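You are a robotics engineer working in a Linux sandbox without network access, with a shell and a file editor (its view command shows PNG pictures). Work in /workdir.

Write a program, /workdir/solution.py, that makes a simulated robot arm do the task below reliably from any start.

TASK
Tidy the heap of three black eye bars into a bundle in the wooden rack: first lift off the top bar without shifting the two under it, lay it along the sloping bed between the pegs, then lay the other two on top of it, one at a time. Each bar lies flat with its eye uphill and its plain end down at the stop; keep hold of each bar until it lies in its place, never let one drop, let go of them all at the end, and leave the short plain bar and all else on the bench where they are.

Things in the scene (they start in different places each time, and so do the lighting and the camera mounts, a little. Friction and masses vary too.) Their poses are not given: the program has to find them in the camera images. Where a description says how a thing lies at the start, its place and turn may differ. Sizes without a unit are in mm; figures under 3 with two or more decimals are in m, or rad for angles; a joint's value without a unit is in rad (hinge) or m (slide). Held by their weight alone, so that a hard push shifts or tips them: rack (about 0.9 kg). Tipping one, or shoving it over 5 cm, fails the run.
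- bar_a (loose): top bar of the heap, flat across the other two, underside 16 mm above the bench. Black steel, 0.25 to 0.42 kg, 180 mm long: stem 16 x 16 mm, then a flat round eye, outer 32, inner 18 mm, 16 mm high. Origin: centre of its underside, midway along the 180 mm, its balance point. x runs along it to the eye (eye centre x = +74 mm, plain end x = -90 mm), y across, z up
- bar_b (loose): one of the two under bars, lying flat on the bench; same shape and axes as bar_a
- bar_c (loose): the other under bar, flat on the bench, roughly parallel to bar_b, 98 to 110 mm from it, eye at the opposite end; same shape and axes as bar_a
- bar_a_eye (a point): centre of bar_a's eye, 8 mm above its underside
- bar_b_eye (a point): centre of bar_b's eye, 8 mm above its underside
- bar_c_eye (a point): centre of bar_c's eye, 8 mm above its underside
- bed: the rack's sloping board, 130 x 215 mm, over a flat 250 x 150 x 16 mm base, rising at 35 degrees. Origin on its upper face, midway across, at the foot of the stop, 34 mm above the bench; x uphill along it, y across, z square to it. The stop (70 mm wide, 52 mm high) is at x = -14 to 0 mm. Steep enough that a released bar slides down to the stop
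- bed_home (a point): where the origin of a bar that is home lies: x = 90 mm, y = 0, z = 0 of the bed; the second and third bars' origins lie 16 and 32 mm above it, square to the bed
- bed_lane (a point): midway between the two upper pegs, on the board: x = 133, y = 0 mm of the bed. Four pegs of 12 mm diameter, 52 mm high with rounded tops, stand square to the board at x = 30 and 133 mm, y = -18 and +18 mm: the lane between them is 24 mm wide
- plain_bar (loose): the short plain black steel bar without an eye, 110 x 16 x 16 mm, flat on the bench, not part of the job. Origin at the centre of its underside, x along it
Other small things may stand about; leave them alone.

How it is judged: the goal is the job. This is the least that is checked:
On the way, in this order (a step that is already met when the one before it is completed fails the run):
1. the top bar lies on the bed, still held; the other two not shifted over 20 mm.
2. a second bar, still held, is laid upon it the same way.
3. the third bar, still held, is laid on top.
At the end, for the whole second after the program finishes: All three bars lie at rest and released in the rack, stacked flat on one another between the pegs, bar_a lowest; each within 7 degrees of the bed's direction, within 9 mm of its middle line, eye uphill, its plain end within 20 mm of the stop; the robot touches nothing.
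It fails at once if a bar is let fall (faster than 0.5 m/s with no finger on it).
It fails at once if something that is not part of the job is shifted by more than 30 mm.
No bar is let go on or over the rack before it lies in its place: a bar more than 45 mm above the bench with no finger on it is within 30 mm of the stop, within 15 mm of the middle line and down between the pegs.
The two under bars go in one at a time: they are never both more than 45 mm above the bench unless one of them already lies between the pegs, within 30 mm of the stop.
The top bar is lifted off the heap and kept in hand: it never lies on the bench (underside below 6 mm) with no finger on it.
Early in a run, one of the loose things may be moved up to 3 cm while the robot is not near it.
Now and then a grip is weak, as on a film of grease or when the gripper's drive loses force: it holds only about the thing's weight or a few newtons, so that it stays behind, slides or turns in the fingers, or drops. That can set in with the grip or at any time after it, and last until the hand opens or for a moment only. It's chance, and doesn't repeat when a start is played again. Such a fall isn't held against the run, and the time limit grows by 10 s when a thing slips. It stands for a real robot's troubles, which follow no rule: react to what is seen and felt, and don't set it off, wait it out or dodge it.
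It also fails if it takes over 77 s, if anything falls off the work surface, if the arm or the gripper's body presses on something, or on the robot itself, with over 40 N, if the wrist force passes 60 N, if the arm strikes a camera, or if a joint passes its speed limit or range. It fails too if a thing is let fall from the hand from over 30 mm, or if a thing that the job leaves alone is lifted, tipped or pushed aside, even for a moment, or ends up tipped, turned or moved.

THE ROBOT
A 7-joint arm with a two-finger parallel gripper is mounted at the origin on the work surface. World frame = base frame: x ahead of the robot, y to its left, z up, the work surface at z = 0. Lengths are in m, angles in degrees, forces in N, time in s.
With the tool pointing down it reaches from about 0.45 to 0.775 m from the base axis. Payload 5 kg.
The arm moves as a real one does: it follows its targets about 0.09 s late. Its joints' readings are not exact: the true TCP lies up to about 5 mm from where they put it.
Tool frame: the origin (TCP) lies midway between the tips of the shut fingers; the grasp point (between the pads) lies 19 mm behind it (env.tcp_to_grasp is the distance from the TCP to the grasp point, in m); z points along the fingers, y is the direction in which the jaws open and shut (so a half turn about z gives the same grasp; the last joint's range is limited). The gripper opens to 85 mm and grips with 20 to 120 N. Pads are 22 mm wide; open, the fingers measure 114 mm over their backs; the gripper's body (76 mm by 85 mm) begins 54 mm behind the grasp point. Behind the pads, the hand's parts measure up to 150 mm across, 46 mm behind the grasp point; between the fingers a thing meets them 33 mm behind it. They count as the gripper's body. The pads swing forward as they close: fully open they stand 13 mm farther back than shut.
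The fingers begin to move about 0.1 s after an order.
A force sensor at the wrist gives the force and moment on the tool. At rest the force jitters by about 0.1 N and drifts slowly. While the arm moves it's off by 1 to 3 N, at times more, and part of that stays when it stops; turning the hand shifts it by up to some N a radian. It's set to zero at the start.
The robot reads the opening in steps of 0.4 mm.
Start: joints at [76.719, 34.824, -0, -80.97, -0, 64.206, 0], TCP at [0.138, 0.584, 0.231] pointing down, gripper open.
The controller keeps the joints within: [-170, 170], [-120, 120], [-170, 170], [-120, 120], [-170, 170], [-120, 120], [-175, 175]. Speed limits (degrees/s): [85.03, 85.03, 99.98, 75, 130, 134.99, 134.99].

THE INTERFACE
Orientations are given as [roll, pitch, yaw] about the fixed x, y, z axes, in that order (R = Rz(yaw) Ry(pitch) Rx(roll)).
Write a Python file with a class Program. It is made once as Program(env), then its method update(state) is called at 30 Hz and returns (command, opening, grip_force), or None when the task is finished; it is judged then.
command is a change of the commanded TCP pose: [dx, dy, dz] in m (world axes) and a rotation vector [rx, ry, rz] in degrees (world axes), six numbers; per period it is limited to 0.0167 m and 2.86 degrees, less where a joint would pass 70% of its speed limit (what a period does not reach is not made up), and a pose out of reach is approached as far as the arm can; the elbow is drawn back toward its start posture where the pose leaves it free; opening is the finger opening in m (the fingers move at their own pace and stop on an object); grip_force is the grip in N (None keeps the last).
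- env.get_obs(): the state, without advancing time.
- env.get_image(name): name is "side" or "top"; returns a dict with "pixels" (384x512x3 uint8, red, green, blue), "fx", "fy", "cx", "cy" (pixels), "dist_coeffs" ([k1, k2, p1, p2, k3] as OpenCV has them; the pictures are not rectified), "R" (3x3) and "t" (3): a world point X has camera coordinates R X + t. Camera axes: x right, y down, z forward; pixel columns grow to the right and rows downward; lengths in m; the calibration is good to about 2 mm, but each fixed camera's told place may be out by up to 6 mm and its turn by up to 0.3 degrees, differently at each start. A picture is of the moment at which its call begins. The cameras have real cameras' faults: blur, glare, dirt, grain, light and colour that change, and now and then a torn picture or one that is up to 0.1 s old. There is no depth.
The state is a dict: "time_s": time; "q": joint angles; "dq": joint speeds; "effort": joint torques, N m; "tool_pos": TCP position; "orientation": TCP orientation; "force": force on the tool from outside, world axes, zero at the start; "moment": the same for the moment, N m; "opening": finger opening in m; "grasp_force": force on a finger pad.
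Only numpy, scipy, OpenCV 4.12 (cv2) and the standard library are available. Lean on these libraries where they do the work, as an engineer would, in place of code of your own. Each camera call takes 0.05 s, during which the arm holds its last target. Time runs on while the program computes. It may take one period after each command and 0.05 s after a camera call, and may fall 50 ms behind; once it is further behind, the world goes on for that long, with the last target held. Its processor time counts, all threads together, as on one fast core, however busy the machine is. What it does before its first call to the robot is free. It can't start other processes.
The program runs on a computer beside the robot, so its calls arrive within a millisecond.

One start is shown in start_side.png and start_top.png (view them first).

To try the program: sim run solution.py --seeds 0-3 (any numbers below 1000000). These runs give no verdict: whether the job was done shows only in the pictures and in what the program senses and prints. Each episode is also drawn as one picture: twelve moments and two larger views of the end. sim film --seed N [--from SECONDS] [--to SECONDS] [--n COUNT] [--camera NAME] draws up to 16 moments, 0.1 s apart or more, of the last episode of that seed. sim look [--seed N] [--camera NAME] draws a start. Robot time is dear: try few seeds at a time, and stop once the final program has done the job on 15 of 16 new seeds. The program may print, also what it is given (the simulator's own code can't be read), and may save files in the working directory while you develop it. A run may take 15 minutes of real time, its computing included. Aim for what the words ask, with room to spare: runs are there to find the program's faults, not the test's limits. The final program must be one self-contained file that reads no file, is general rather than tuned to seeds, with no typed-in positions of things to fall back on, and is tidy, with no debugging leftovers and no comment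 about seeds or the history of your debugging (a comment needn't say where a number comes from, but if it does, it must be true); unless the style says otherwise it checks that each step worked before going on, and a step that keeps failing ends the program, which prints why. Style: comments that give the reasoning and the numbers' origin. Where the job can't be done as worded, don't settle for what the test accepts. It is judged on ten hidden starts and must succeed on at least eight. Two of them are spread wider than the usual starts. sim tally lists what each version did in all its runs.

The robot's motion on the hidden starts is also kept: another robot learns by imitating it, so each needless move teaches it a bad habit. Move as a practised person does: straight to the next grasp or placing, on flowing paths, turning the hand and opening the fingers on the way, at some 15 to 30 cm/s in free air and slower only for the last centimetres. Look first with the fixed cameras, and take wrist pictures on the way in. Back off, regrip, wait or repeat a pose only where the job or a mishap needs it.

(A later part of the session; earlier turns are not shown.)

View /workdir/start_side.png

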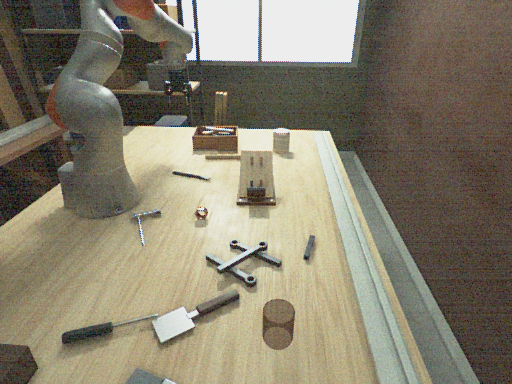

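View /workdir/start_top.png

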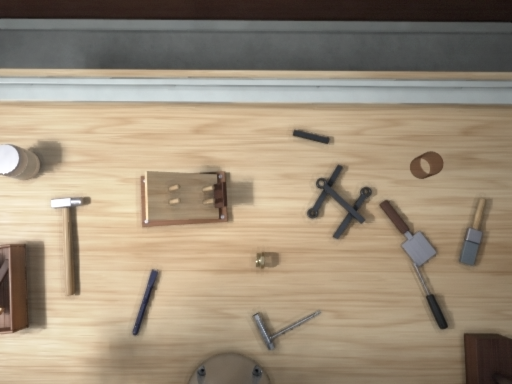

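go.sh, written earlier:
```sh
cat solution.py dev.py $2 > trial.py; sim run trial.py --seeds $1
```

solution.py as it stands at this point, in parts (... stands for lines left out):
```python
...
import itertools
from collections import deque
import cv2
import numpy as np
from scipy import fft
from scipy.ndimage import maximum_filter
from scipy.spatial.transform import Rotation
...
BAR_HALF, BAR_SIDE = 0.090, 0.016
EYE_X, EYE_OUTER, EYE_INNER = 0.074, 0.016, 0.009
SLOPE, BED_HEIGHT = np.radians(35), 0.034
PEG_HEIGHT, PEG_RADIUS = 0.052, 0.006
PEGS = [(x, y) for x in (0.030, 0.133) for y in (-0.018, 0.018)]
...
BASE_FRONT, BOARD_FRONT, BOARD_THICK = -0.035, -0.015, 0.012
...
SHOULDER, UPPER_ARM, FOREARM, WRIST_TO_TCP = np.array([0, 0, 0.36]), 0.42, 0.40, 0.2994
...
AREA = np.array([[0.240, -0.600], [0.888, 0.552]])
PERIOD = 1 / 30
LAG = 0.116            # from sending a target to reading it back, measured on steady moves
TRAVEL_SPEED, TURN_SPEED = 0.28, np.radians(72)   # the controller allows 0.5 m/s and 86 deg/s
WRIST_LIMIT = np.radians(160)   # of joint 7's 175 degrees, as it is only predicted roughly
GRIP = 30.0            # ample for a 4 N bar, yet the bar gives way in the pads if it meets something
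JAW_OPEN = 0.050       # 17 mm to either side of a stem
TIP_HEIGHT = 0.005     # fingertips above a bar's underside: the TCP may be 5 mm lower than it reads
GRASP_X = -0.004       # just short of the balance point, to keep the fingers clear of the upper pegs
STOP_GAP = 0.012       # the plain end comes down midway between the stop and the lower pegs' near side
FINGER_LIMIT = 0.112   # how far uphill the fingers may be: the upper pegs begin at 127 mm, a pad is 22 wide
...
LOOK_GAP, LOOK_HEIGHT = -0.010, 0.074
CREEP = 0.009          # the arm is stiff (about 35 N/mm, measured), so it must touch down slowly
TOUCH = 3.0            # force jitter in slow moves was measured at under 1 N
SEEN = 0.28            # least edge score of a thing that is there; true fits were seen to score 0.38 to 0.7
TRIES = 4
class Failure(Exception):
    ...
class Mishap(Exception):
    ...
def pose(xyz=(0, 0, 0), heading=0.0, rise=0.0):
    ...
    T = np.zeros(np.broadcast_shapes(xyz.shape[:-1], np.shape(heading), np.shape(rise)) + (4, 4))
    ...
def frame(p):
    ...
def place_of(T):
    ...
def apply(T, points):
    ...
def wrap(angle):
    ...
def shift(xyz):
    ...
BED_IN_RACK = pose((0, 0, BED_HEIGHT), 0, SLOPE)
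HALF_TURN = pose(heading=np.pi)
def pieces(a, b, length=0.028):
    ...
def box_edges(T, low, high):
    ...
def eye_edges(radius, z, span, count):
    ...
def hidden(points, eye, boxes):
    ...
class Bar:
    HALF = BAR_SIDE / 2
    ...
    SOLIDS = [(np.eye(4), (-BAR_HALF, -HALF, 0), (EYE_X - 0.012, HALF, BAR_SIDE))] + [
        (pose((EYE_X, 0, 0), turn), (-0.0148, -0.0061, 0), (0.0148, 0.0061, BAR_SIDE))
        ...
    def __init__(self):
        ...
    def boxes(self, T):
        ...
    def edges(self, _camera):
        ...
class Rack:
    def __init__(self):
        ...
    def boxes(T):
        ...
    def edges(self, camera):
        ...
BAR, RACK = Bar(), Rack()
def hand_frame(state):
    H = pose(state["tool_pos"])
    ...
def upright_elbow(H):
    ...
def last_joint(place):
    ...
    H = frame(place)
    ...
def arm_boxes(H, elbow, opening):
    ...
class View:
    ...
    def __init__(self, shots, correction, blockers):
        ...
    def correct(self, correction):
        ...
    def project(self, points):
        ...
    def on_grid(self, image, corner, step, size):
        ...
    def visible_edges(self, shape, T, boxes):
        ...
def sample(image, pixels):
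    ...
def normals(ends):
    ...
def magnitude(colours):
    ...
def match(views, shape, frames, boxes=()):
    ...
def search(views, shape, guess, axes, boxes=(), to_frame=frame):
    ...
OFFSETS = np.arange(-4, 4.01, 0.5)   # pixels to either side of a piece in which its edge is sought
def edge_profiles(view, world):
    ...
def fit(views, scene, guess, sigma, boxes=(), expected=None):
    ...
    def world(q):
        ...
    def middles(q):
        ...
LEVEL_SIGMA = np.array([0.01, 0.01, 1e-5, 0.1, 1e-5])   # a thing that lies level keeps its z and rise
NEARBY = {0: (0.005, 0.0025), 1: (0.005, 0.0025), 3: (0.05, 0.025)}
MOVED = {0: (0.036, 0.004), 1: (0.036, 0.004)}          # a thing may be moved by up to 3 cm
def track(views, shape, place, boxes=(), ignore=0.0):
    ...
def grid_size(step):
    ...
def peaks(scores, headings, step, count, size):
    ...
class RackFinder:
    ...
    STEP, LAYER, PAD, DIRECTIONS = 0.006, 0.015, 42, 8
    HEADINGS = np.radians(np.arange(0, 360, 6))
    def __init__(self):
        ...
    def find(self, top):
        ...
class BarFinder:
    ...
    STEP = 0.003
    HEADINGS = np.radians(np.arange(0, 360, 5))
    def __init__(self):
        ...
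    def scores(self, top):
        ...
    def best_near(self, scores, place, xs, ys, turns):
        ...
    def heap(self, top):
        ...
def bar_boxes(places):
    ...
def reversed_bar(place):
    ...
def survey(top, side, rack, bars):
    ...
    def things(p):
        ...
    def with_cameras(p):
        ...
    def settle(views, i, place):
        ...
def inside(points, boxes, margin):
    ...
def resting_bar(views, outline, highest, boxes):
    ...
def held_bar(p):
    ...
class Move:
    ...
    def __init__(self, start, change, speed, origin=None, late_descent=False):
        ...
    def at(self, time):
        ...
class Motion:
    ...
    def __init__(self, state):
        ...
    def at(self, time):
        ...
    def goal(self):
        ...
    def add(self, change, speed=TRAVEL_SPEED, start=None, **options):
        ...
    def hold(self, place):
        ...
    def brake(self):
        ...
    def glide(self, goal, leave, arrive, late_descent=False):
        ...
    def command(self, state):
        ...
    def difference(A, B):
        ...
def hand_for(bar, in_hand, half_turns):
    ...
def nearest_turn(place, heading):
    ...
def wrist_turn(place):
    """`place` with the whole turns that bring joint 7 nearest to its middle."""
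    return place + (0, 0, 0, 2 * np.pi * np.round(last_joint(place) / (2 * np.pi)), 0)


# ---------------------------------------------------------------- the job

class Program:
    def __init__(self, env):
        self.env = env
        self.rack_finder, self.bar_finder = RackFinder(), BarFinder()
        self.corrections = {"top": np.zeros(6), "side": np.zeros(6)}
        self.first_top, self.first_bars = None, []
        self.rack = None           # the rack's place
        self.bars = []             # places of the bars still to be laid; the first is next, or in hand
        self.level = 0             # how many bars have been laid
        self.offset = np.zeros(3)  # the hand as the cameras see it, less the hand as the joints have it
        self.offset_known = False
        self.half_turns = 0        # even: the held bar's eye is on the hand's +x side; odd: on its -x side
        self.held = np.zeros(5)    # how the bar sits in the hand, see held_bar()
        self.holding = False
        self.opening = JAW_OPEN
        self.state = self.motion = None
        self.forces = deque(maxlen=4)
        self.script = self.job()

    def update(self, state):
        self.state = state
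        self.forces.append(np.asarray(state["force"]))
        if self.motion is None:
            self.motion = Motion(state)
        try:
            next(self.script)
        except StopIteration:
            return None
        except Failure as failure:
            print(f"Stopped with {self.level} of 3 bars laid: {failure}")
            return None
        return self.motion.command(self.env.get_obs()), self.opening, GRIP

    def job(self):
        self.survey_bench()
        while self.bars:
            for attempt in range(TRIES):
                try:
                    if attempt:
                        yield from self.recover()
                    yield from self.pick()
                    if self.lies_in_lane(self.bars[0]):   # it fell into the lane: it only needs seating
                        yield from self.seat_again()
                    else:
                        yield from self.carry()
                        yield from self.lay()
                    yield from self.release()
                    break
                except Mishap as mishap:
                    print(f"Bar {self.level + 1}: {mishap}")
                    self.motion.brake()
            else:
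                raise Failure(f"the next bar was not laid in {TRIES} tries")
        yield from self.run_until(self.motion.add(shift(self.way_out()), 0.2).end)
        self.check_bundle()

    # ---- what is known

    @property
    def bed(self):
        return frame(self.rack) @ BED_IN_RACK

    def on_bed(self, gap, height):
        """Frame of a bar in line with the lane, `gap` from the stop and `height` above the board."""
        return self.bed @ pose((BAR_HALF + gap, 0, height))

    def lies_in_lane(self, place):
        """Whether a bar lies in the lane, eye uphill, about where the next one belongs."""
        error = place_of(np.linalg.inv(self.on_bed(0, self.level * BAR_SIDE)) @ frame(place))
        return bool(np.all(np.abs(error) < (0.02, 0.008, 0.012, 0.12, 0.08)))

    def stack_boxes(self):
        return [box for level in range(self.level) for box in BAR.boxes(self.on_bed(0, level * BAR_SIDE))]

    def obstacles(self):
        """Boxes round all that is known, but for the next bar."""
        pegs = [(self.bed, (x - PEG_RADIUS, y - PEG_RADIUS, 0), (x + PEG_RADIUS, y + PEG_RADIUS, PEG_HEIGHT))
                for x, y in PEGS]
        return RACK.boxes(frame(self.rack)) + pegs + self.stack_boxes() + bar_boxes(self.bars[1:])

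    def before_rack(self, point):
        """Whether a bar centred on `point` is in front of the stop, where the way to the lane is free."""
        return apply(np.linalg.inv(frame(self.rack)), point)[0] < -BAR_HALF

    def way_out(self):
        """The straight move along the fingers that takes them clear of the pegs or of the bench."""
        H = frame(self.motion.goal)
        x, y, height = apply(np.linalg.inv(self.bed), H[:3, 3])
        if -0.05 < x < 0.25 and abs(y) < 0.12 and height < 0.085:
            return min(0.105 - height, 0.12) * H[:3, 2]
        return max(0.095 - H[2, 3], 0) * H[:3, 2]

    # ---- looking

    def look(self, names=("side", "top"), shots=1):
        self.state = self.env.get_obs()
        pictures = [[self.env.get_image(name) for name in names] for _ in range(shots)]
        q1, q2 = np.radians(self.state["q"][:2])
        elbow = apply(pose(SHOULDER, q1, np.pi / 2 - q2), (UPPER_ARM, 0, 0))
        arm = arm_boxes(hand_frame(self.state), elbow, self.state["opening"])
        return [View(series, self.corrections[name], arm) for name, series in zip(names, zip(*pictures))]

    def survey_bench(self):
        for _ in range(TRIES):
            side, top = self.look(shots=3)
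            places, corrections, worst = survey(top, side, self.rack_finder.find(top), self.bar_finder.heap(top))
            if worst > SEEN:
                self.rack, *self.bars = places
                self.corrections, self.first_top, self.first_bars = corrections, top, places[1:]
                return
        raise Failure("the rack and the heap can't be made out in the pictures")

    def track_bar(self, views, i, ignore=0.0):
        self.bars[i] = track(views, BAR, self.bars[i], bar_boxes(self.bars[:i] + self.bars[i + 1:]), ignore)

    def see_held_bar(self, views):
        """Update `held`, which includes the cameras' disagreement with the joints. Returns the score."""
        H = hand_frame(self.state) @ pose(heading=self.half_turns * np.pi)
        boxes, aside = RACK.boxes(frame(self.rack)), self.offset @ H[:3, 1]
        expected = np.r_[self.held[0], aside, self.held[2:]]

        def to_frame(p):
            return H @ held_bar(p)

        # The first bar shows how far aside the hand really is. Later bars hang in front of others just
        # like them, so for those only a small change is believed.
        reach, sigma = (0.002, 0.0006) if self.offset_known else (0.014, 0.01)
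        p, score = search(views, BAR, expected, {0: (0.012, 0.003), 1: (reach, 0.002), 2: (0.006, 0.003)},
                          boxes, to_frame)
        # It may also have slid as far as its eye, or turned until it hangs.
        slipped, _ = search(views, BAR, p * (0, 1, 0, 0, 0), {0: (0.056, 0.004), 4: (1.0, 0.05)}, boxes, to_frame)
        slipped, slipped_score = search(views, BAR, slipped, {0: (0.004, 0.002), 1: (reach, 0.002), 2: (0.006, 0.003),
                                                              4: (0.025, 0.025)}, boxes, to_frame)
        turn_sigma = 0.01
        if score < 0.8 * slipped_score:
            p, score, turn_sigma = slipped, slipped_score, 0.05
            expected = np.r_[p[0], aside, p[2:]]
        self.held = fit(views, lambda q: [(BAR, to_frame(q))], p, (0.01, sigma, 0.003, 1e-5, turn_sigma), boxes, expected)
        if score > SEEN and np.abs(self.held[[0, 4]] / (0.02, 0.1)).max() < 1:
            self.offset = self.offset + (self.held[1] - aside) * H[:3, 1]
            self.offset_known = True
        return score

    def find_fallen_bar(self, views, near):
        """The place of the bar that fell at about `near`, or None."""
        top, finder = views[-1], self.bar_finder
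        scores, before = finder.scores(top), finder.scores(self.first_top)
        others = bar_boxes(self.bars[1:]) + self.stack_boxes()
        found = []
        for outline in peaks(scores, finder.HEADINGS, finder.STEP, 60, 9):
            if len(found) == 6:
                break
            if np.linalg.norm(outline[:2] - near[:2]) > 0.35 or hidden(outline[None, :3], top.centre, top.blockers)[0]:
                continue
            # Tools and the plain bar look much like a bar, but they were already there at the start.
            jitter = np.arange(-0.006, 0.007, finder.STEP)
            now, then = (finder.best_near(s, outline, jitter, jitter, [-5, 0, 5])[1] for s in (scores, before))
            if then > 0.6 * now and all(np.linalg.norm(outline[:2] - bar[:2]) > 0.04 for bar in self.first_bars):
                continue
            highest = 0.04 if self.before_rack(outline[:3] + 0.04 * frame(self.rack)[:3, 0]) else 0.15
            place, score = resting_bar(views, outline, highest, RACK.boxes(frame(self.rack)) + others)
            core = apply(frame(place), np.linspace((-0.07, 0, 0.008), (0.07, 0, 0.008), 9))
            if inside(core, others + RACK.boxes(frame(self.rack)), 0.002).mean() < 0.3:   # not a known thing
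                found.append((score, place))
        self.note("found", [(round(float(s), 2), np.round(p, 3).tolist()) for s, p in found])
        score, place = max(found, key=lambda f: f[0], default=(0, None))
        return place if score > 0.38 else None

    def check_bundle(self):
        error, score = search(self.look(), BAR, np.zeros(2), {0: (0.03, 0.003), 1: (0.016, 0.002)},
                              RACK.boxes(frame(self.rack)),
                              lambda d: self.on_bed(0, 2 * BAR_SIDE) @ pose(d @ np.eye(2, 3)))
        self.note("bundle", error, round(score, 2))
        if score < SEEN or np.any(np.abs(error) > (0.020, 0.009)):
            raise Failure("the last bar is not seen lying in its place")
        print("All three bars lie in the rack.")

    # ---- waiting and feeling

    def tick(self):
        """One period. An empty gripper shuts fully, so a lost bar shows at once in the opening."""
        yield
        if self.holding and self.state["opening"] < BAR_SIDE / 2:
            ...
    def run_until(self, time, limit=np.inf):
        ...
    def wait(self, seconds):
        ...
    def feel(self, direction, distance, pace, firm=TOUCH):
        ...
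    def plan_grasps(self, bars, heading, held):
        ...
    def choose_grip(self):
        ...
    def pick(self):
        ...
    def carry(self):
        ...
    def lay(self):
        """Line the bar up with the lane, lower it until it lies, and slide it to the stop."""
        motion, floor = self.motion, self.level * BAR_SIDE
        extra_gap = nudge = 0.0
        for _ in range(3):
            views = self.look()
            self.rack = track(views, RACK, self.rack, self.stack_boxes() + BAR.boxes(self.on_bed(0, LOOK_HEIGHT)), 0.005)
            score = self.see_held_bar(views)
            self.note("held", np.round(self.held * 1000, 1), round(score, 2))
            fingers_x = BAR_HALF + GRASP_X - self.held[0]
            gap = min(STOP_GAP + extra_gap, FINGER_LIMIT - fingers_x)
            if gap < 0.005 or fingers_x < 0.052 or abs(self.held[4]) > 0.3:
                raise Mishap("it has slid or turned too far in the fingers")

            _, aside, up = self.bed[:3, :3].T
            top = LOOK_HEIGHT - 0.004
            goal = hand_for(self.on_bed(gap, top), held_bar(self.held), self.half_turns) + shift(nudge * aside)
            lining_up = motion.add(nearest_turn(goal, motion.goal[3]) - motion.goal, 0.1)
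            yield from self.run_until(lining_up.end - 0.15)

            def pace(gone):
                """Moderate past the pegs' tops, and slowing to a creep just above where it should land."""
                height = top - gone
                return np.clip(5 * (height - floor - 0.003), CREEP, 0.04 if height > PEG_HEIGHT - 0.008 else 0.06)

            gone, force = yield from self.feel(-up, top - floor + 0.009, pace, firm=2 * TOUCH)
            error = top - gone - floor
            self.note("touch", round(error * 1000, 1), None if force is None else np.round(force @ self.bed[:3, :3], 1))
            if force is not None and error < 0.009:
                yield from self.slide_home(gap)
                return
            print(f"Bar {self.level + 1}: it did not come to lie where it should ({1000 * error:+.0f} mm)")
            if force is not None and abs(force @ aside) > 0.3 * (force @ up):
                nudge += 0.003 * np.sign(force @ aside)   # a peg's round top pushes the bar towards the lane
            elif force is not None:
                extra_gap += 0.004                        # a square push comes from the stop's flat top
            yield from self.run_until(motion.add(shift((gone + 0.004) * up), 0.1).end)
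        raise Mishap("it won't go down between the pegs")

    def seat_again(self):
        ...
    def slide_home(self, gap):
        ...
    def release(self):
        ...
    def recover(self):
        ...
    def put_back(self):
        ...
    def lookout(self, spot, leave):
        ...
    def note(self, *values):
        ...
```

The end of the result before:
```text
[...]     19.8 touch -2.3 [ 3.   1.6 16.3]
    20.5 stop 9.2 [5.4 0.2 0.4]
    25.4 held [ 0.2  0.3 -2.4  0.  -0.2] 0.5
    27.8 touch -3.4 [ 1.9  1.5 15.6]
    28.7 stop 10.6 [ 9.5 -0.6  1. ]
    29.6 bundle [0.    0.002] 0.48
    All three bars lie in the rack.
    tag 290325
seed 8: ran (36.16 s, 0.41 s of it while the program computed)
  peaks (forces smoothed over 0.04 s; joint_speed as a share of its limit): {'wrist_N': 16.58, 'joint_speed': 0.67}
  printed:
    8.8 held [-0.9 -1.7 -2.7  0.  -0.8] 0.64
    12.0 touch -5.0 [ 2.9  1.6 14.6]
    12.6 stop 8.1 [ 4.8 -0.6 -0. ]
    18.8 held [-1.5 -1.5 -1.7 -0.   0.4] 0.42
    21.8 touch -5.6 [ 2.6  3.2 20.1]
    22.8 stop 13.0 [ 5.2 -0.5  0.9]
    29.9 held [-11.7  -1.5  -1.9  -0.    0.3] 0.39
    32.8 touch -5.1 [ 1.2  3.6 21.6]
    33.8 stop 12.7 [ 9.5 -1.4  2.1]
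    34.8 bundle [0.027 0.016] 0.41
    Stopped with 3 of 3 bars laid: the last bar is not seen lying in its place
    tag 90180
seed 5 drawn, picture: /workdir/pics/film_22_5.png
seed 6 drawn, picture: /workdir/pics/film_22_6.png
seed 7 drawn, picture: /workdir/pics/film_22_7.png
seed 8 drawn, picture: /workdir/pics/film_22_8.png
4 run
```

```bash
cd /workdir; python3 ana.py 90180 428193 290325
```

View /workdir/pics/a.png

View /workdir/pics/film_22_8.png

View /workdir/pics/f90180.png

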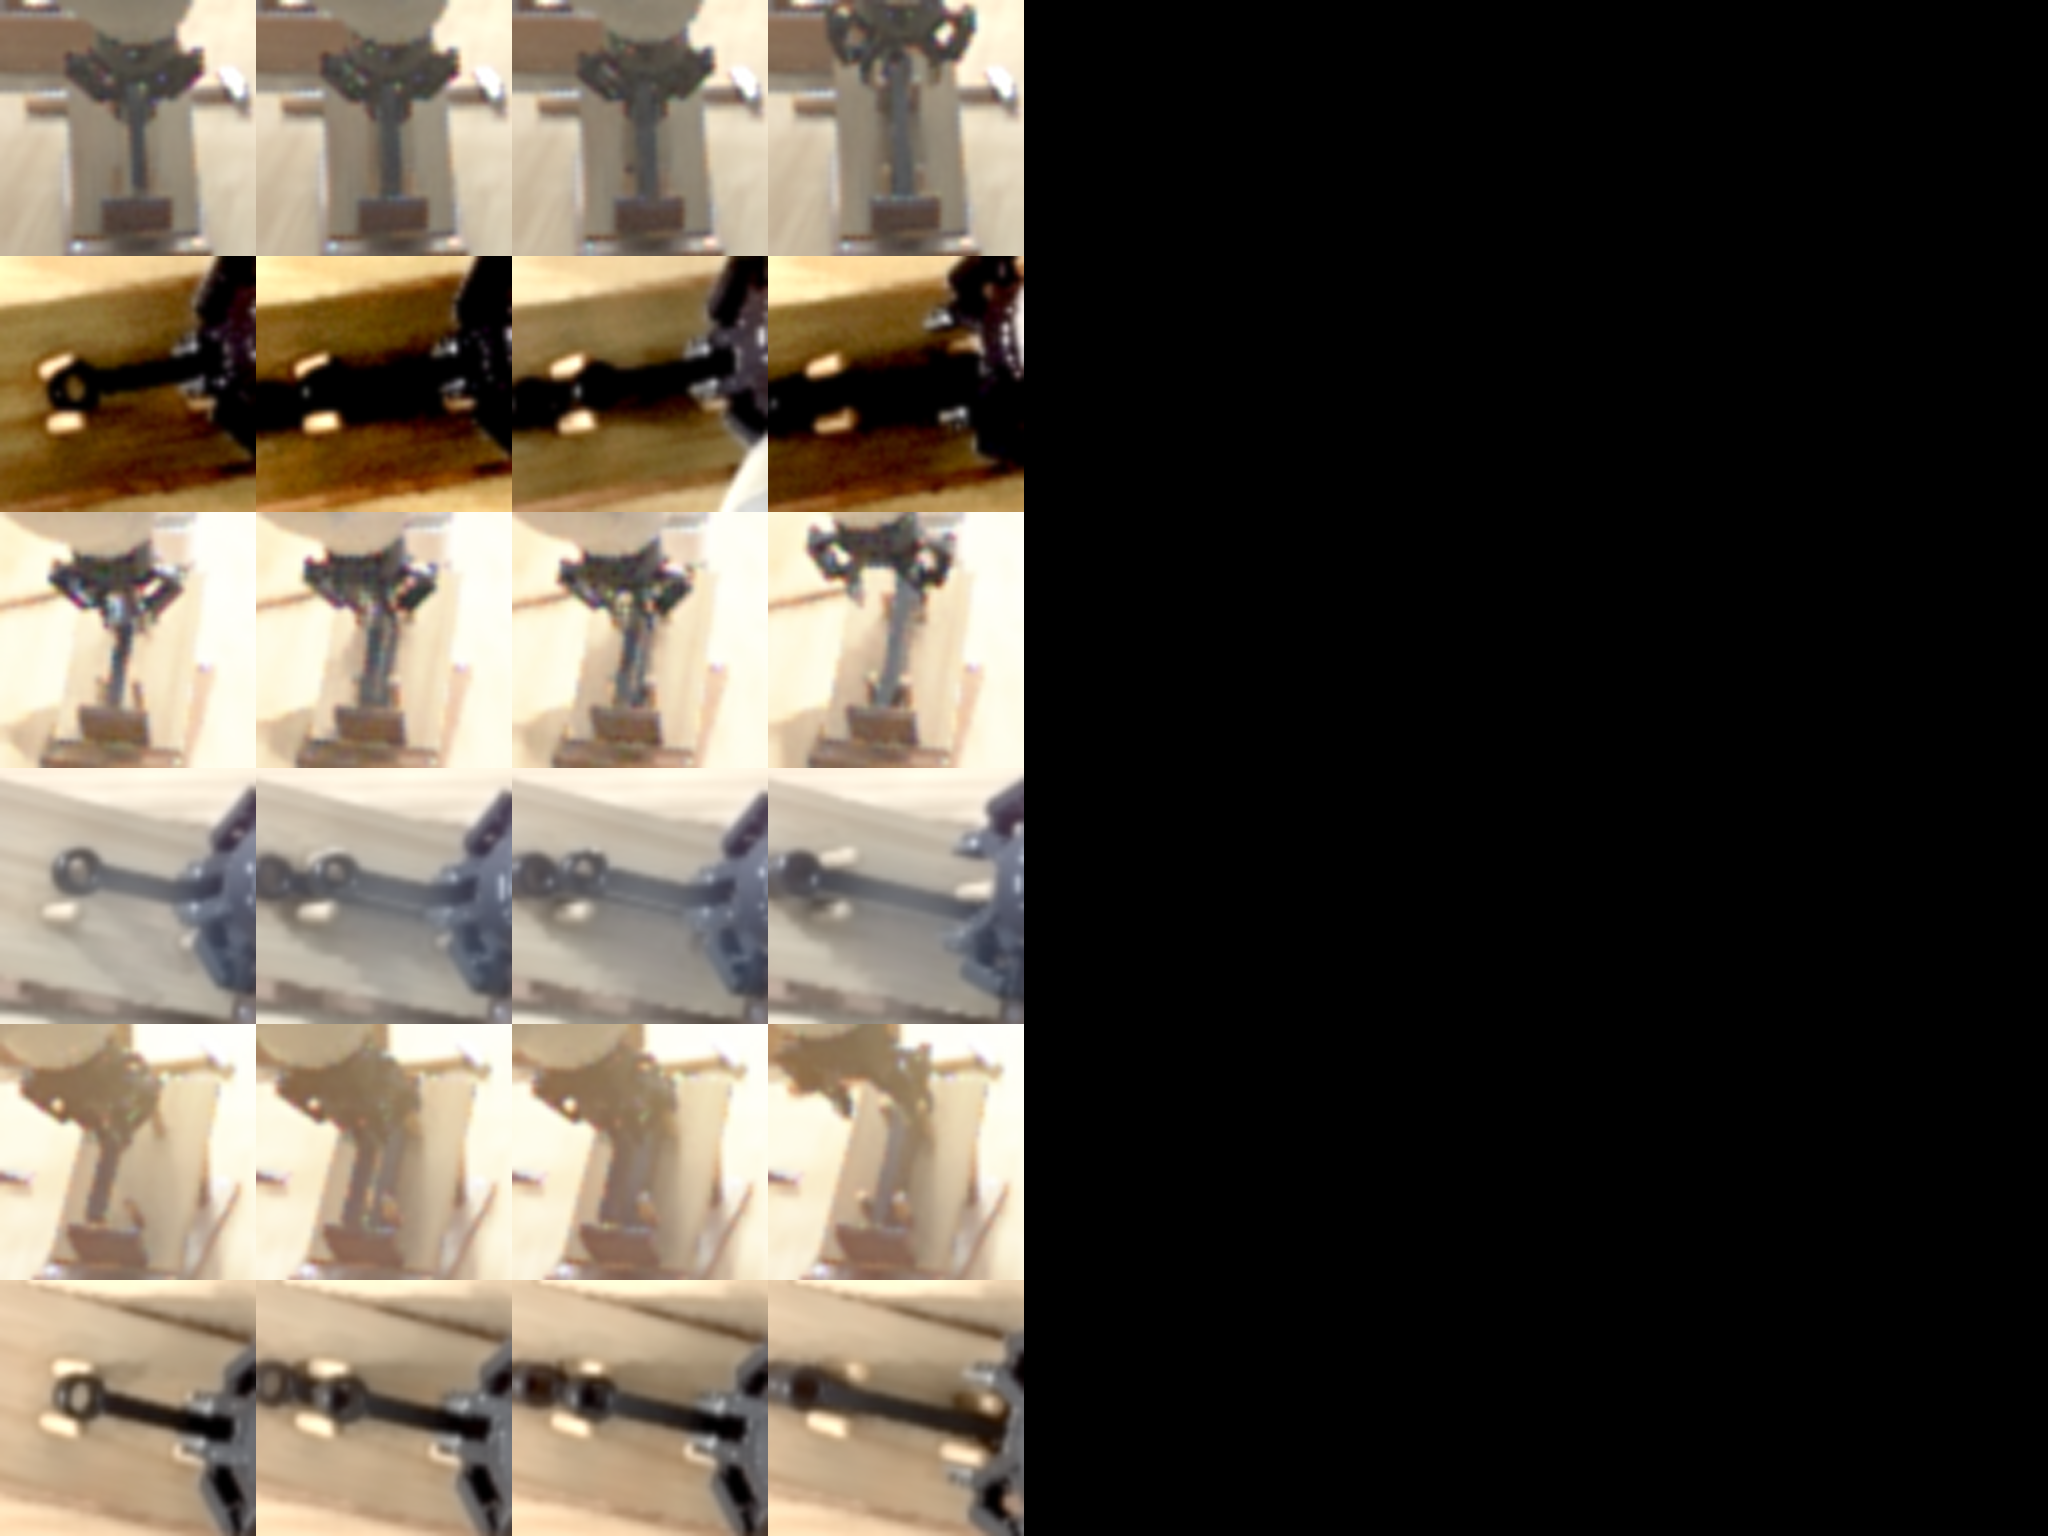

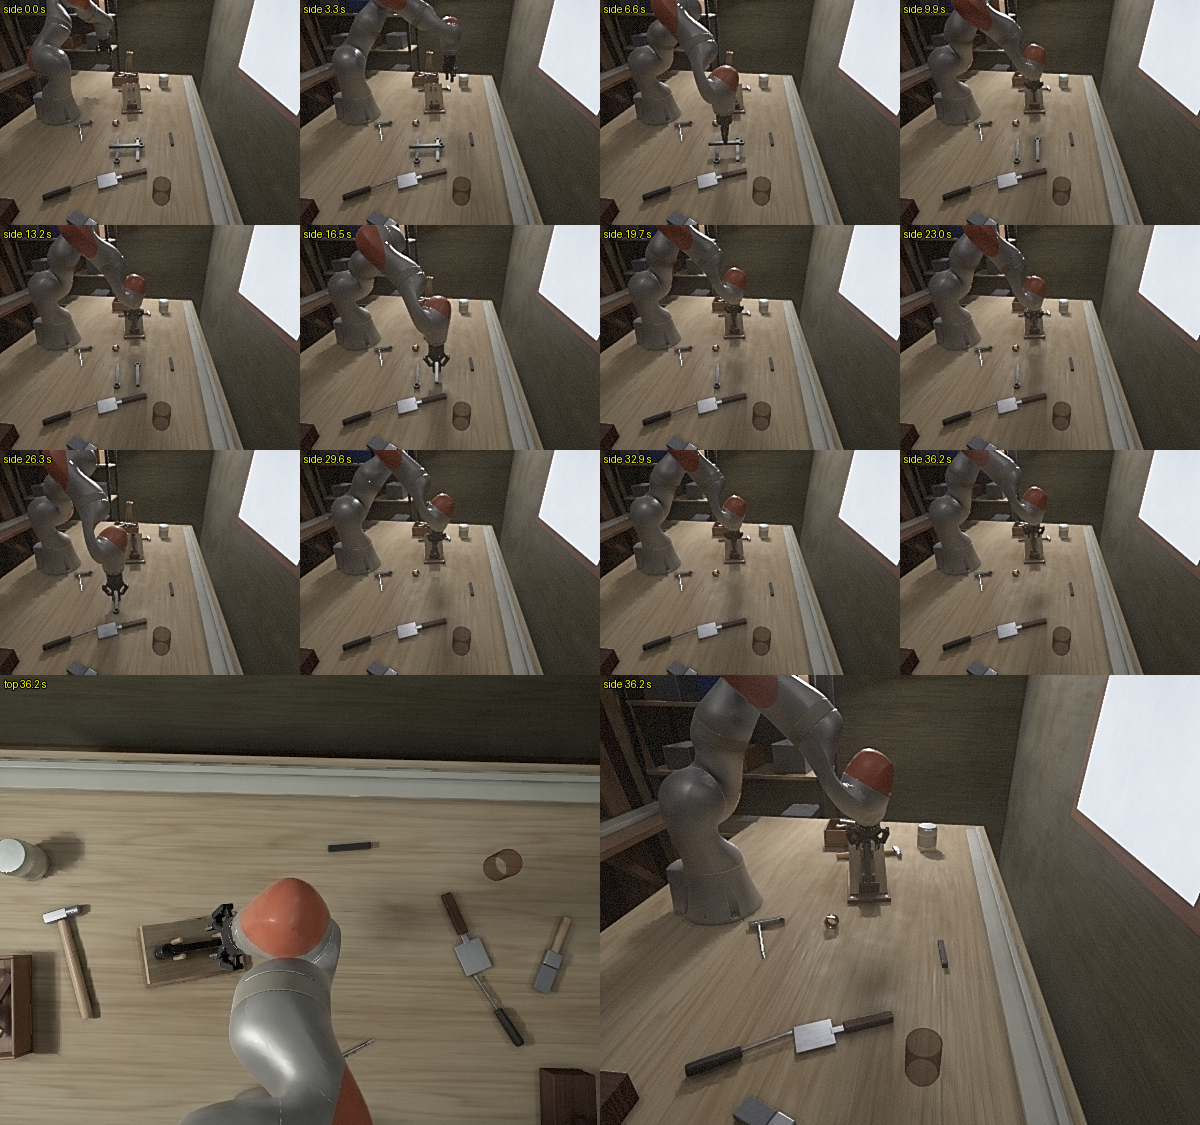

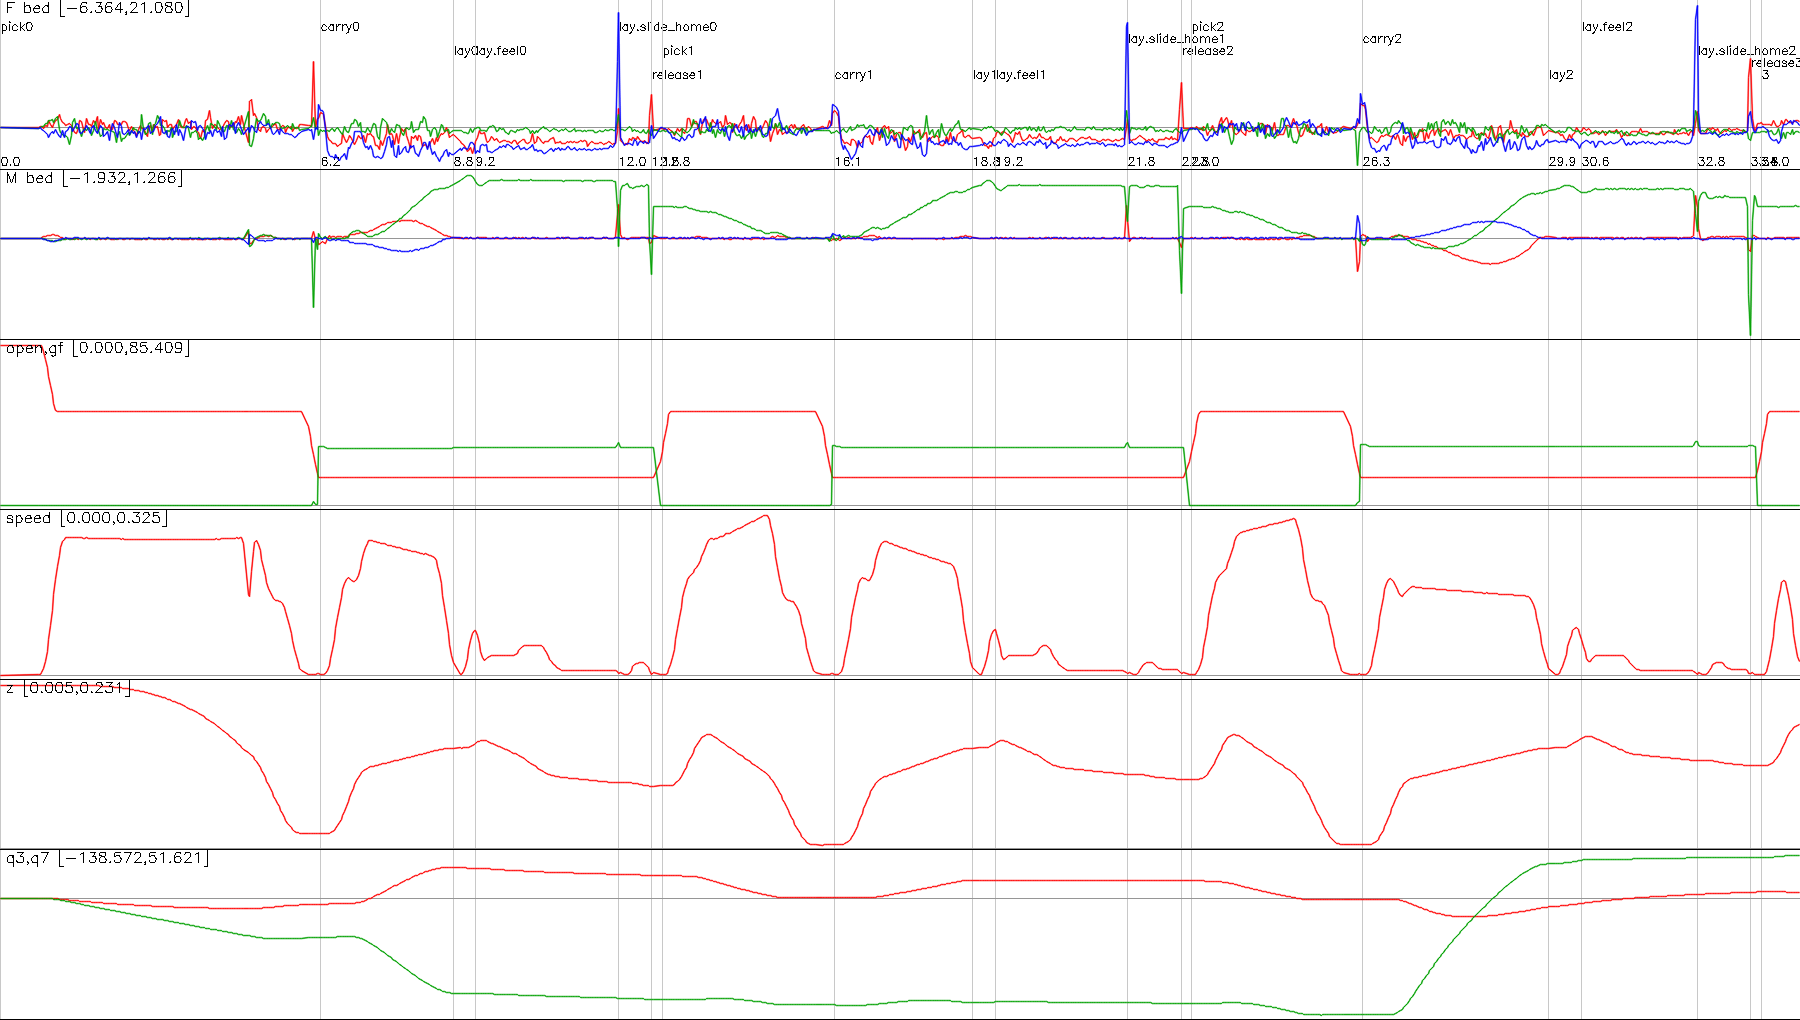

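```bash
cd /workdir; python3 - <<'E'
s=open('solution.py').read()
def rep(a,b):
    global s
    assert s.count(a)==1,(a,s.count(a)); s=s.replace(a,b)
a=s.index('    def check_bundle'); b=s.index('    # ---- waiting and feeling')
s=s[:a]+'''    def check_bundle(self):
        """Touch has placed each bar. This only makes sure that the last one stayed when the hand left."""
        _, score = search(self.look(), BAR, np.zeros(2), {0: (0.009, 0.003), 1: (0.006, 0.002)},
                          RACK.boxes(frame(self.rack)), lambda d: self.on_bed(0, 2 * BAR_SIDE) @ pose(d @ np.eye(2, 3)))
        self.note("bundle", round(score, 2))
        if score < SEEN:
            raise Failure("the last bar is not seen lying in its place")
        print("All three bars lie in the rack.")

'''+s[b:]
rep('''        p, score = search(views, BAR, expected, {0: (0.012, 0.003), 1: (reach, 0.002), 2: (0.006, 0.003)},
                          boxes, to_frame)''','''        p, score = search(views, BAR, expected, {0: (0.014, 0.002), 1: (reach, 0.002), 2: (0.003, 0.003)},
                          boxes, to_frame)''')
rep('''        turn_sigma = 0.01
''','''        self.note("ratio", round(score / slipped_score, 2), np.round(slipped, 3))
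        sigmas = 0.01, sigma, 0.001, 1e-5, 0.01   # the joints know the height better than the cameras do
''')
rep("p, score, turn_sigma = slipped, slipped_score, 0.05","p, score, sigmas = slipped, slipped_score, (0.01, sigma, 0.003, 1e-5, 0.05)")
rep("p, (0.01, sigma, 0.003, 1e-5, turn_sigma), boxes","p, sigmas, boxes")
rep("top - floor + 0.009","top - floor + 0.011")
open('solution.py','w').write(s)
E
cat > inj.py <<'E'

_Dev=Program
class Program(_Dev):
    """faults: (level, phase, delay, opening, duration)"""
    def update(s,st):
        r=super().update(st)
        if r is None: return r
        if not hasattr(s,'faults'):
            tag=int(abs(s.shots[1][3]['t'][0]*1e6+s.shots[0][3]['t'][1]*1e7))
            s.faults=list(FAULTS.get(tag,FAULTS.get(0,[]))); s.t0=None; s.until=0
        t=st['time_s']
        if s.faults:
            lv,ph,d,o,dur=s.faults[0]
            if s.t0 is None and s.level==lv and s.phase().startswith(ph): s.t0=t
            if s.t0 is not None and t>s.t0+d:
                s.until=t+dur; s.o=o; s.t0=None; print(round(t,1),'INJECT',s.faults.pop(0))
        if t<s.until and r[1]==0: r=(r[0],s.o,r[2])
        return r
E
cat inj.py - > i1.py <<'E'
FAULTS={337961:[(0,'carry',0.05,.02,.45),(1,'carry',1.2,.02,.2)],
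 36668:[(0,'carry',1.5,.02,.2),(2,'carry',2.3,.02,.2)],
 396953:[(0,'carry',1.8,.0160,.1),(1,'lay.feel',.7,.02,.25)]}
E
sh go.sh 9-11 i1.py
```

```text
seed 9: ran (44.16 s, 3.64 s of it while the program computed)
  peaks (forces smoothed over 0.04 s; joint_speed as a share of its limit): {'wrist_N': 11.19, 'joint_speed': 0.7}
  printed:
    5.6 INJECT (0, 'carry', 0.05, 0.02, 0.45)
    Bar 1: it slipped from the fingers
    8.2 found [(0.54, [0.554, -0.198, 0.016, 3.946, -0.002]), (0.32, [0.66, -0.025, 0.038, 1.667, 0.012]), (0.28, [0.645, 0.135, 0.068, 7.497, 0.707])]
    15.1 ratio 0.95 [ 0.006 -0.002 -0.003  0.    -0.05 ]
    15.1 held [ 4.1 -1.9 -0.2 -0.   0.3] 0.61
    17.5 touch 1.3 [ 2.2  2.  11.4]
    18.4 stop 11.8 [ 7.  -0.4  0.7]
    23.0 INJECT (1, 'carry', 1.2, 0.02, 0.2)
    Bar 2: it slipped from the fingers
    25.3 found [(0.6, [0.596, -0.222, 0.011, 0.612, 0.147]), (0.47, [0.712, 0.066, 0.123, 1.662, 0.256]), (0.29, [0.65, -0.185, 0.023, 0.6, 0.185]), (0.21, [0.529, -0.345, -0.0, 7.776, -0.0]), (0.29, [0.646, 0.136, 0.068, 7.479, 0.709]), (0.25, [0.673, 0.087, 0.099, 0.973, 0.522])]
    31.3 ratio 0.93 [ 0.004 -0.002  0.003  0.    -0.075]
    31.3 held [ 3.3 -1.6 -0.2  0.  -2.6] 0.44
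    33.7 touch 0.2 [ 0.9  3.  14.6]
    34.5 stop 11.0 [ 4.1 -0.4 -0.4]
    39.1 ratio 0.99 [ 0.004 -0.004 -0.003  0.     0.025]
    39.1 held [ 1.3 -1.6 -0.1  0.  -1.2] 0.42
    40.9 touch 2.0 [0.7 1.7 8.8]
    41.8 stop 10.9 [ 7.1 -0.3  0.7]
    42.6 bundle 0.47
    All three bars lie in the rack.
    tag 337961
seed 10: ran (51.32 s, 4.1 s of it while the program computed)
  peaks (forces smoothed over 0.04 s; joint_speed as a share of its limit): {'wrist_N': 19.62, 'joint_speed': 0.7}
  printed:
    7.6 INJECT (0, 'carry', 1.5, 0.02, 0.2)
    Bar 1: it slipped from the fingers
    9.6 found [(0.68, [0.593, 0.039, 0.0, 0.898, -0.0]), (0.25, [0.523, -0.04, 0.001, 0.746, 0.022]), (0.28, [0.454, 0.099, 0.153, 3.158, -0.359]), (0.33, [0.456, 0.118, 0.149, 2.754, -0.277]), (0.26, [0.595, 0.101, 0.0, 4.672, 0.0]), (0.26, [0.622, 0.007, 0.105, 1.567, 0.109])]
    15.5 ratio 0.99 [ 0.004  0.    -0.003  0.    -0.025]
    15.5 held [ 3.8 -0.1 -0.2  0.  -0.1] 0.52
    17.9 touch 1.2 [ 2.7  1.7 19.4]
    18.4 stop 5.6 [18.4  0.2  6.3]
    Bar 2: it slipped from the fingers
    24.6 found [(0.67, [0.549, -0.116, -0.0, 1.224, -0.0]), (0.27, [0.467, -0.208, 0.0, 3.758, -0.0]), (0.22, [0.509, -0.084, -0.0, 0.502, -0.0]), (0.23, [0.59, -0.12, -0.0, 1.797, -0.0])]
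    29.9 ratio 1.0 [ 0.002 -0.     0.006  0.     0.025]
    29.9 held [ 0.3 -0.4 -0.1  0.   0.4] 0.52
    32.3 touch -0.1 [ 2.   4.2 21.8]
    33.1 stop 10.3 [ 7.9 -0.5 -0.3]
    38.7 INJECT (2, 'carry', 2.3, 0.02, 0.2)
    Bar 3: it slipped from the fingers
    40.6 found [(0.6, [0.496, 0.036, 0.0, 2.175, -0.0]), (0.38, [0.528, 0.187, 0.116, 7.566, 0.487]), (0.28, [0.503, 0.12, 0.098, 4.339, -0.379]), (0.43, [0.569, 0.273, 0.145, 7.207, -0.345]), (0.4, [0.449, 0.125, 0.144, 4.762, 0.365]), (0.26, [0.5, 0.186, 0.149, 7.19, 0.058])]
    46.1 ratio 0.92 [-0.002 -0.     0.006  0.    -0.575]
    46.1 held [ 1.1 -0.3 -0.2  0.   0.1] 0.46
    48.3 touch -1.2 [ 1.3  4.2 24.4]
    49.0 stop 9.6 [ 6.2 -1.3 -1.1]
    49.9 bundle 0.47
    All three bars lie in the rack.
    tag 36668
seed 11: ran (49.91 s, 8.62 s of it while the program computed)
  peaks (forces smoothed over 0.04 s; joint_speed as a share of its limit): {'wrist_N': 18.61, 'joint_speed': 0.7}
  printed:
    9.3 INJECT (0, 'carry', 1.8, 0.016, 0.1)
    Bar 1: it slipped from the fingers
    11.2 found [(0.54, [0.465, -0.07, 0.0, 2.662, -0.0]), (0.23, [0.457, -0.258, 0.0, 1.007, -0.0]), (0.2, [0.482, -0.296, 0.0, 4.262, 0.0]), (0.25, [0.498, -0.051, -0.0, 5.185, -0.0])]
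    18.1 ratio 0.99 [-0.004  0.    -0.003  0.    -0.1  ]
    18.1 held [-2.1  0.6  0.2 -0.  -2.5] 0.46
    20.9 touch -1.1 [ 4.6  2.1 21.4]
    21.8 stop 10.8 [ 5.1 -0.1 -0.3]
    27.9 ratio 0.99 [-0.008  0.003 -0.006  0.    -0.025]
    27.9 held [-1.4  1.   0.   0.  -1.9] 0.39
    29.1 INJECT (1, 'lay.feel', 0.7, 0.02, 0.25)
    29.3 touch 25.1 [ 2.8 -1.   6. ]
    Bar 2: it did not come to lie where it should (+25 mm)
    Bar 2: it slipped from the fingers
    31.3 found [(0.42, [0.475, 0.099, 0.139, 1.322, -0.646]), (0.18, [0.501, 0.006, 0.158, 9.039, -0.673]), (0.21, [0.425, 0.032, 0.053, 6.009, 0.792]), (0.28, [0.433, 0.132, 0.14, 0.481, 0.097]), (0.17, [0.522, 0.111, 0.11, 5.149, -0.432]), (0.19, [0.538, 0.116, 0.114, 2.245, 0.32])]
    Bar 2: the fingers closed to 0 mm, not on the stem
    36.9 found [(0.42, [0.475, 0.099, 0.139, 1.313, -0.64]), (0.15, [0.514, -0.002, 0.029, 5.906, 0.485]), (0.24, [0.498, 0.234, 0.116, 4.656, 0.423]), (0.41, [0.413, 0.142, 0.146, 1.264, -0.326]), (0.1, [0.275, 0.144, 0.14, 4.722, -0.298]), (0.28, [0.436, 0.124, 0.145, 0.6, 0.06])]
    Bar 2: the fingers closed to 0 mm, not on the stem
    42.6 found [(0.33, [0.476, 0.1, 0.132, 1.267, 0.374]), (0.23, [0.496, 0.235, 0.116, 4.701, 0.42]), (0.15, [0.521, -0.003, 0.034, 5.957, 0.519]), (0.26, [0.432, 0.136, 0.139, 0.428, 0.127]), (0.08, [0.235, 0.013, 0.0, 4.739, 0.0]), (0.19, [0.568, 0.169, 0.135, 3.192, 0.202])]
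    44.5 found [(0.42, [0.475, 0.099, 0.139, 1.319, -0.64]), (0.24, [0.496, 0.235, 0.116, 4.697, 0.418]), (0.26, [0.432, 0.136, 0.138, 0.419, 0.129]), (0.23, [0.513, 0.146, 0.045, 5.034, -0.571]), (0.19, [0.563, 0.172, 0.135, 3.292, 0.244])]
    Bar 2: the fingers closed to 0 mm, not on the stem
    Stopped with 1 of 3 bars laid: the next bar was not laid in 4 tries
    tag 396953
seed 9 drawn, picture: /workdir/pics/film_25_9.png
seed 10 drawn, picture: /workdir/pics/film_25_10.png
seed 11 drawn, picture: /workdir/pics/film_25_11.png
3 run
```

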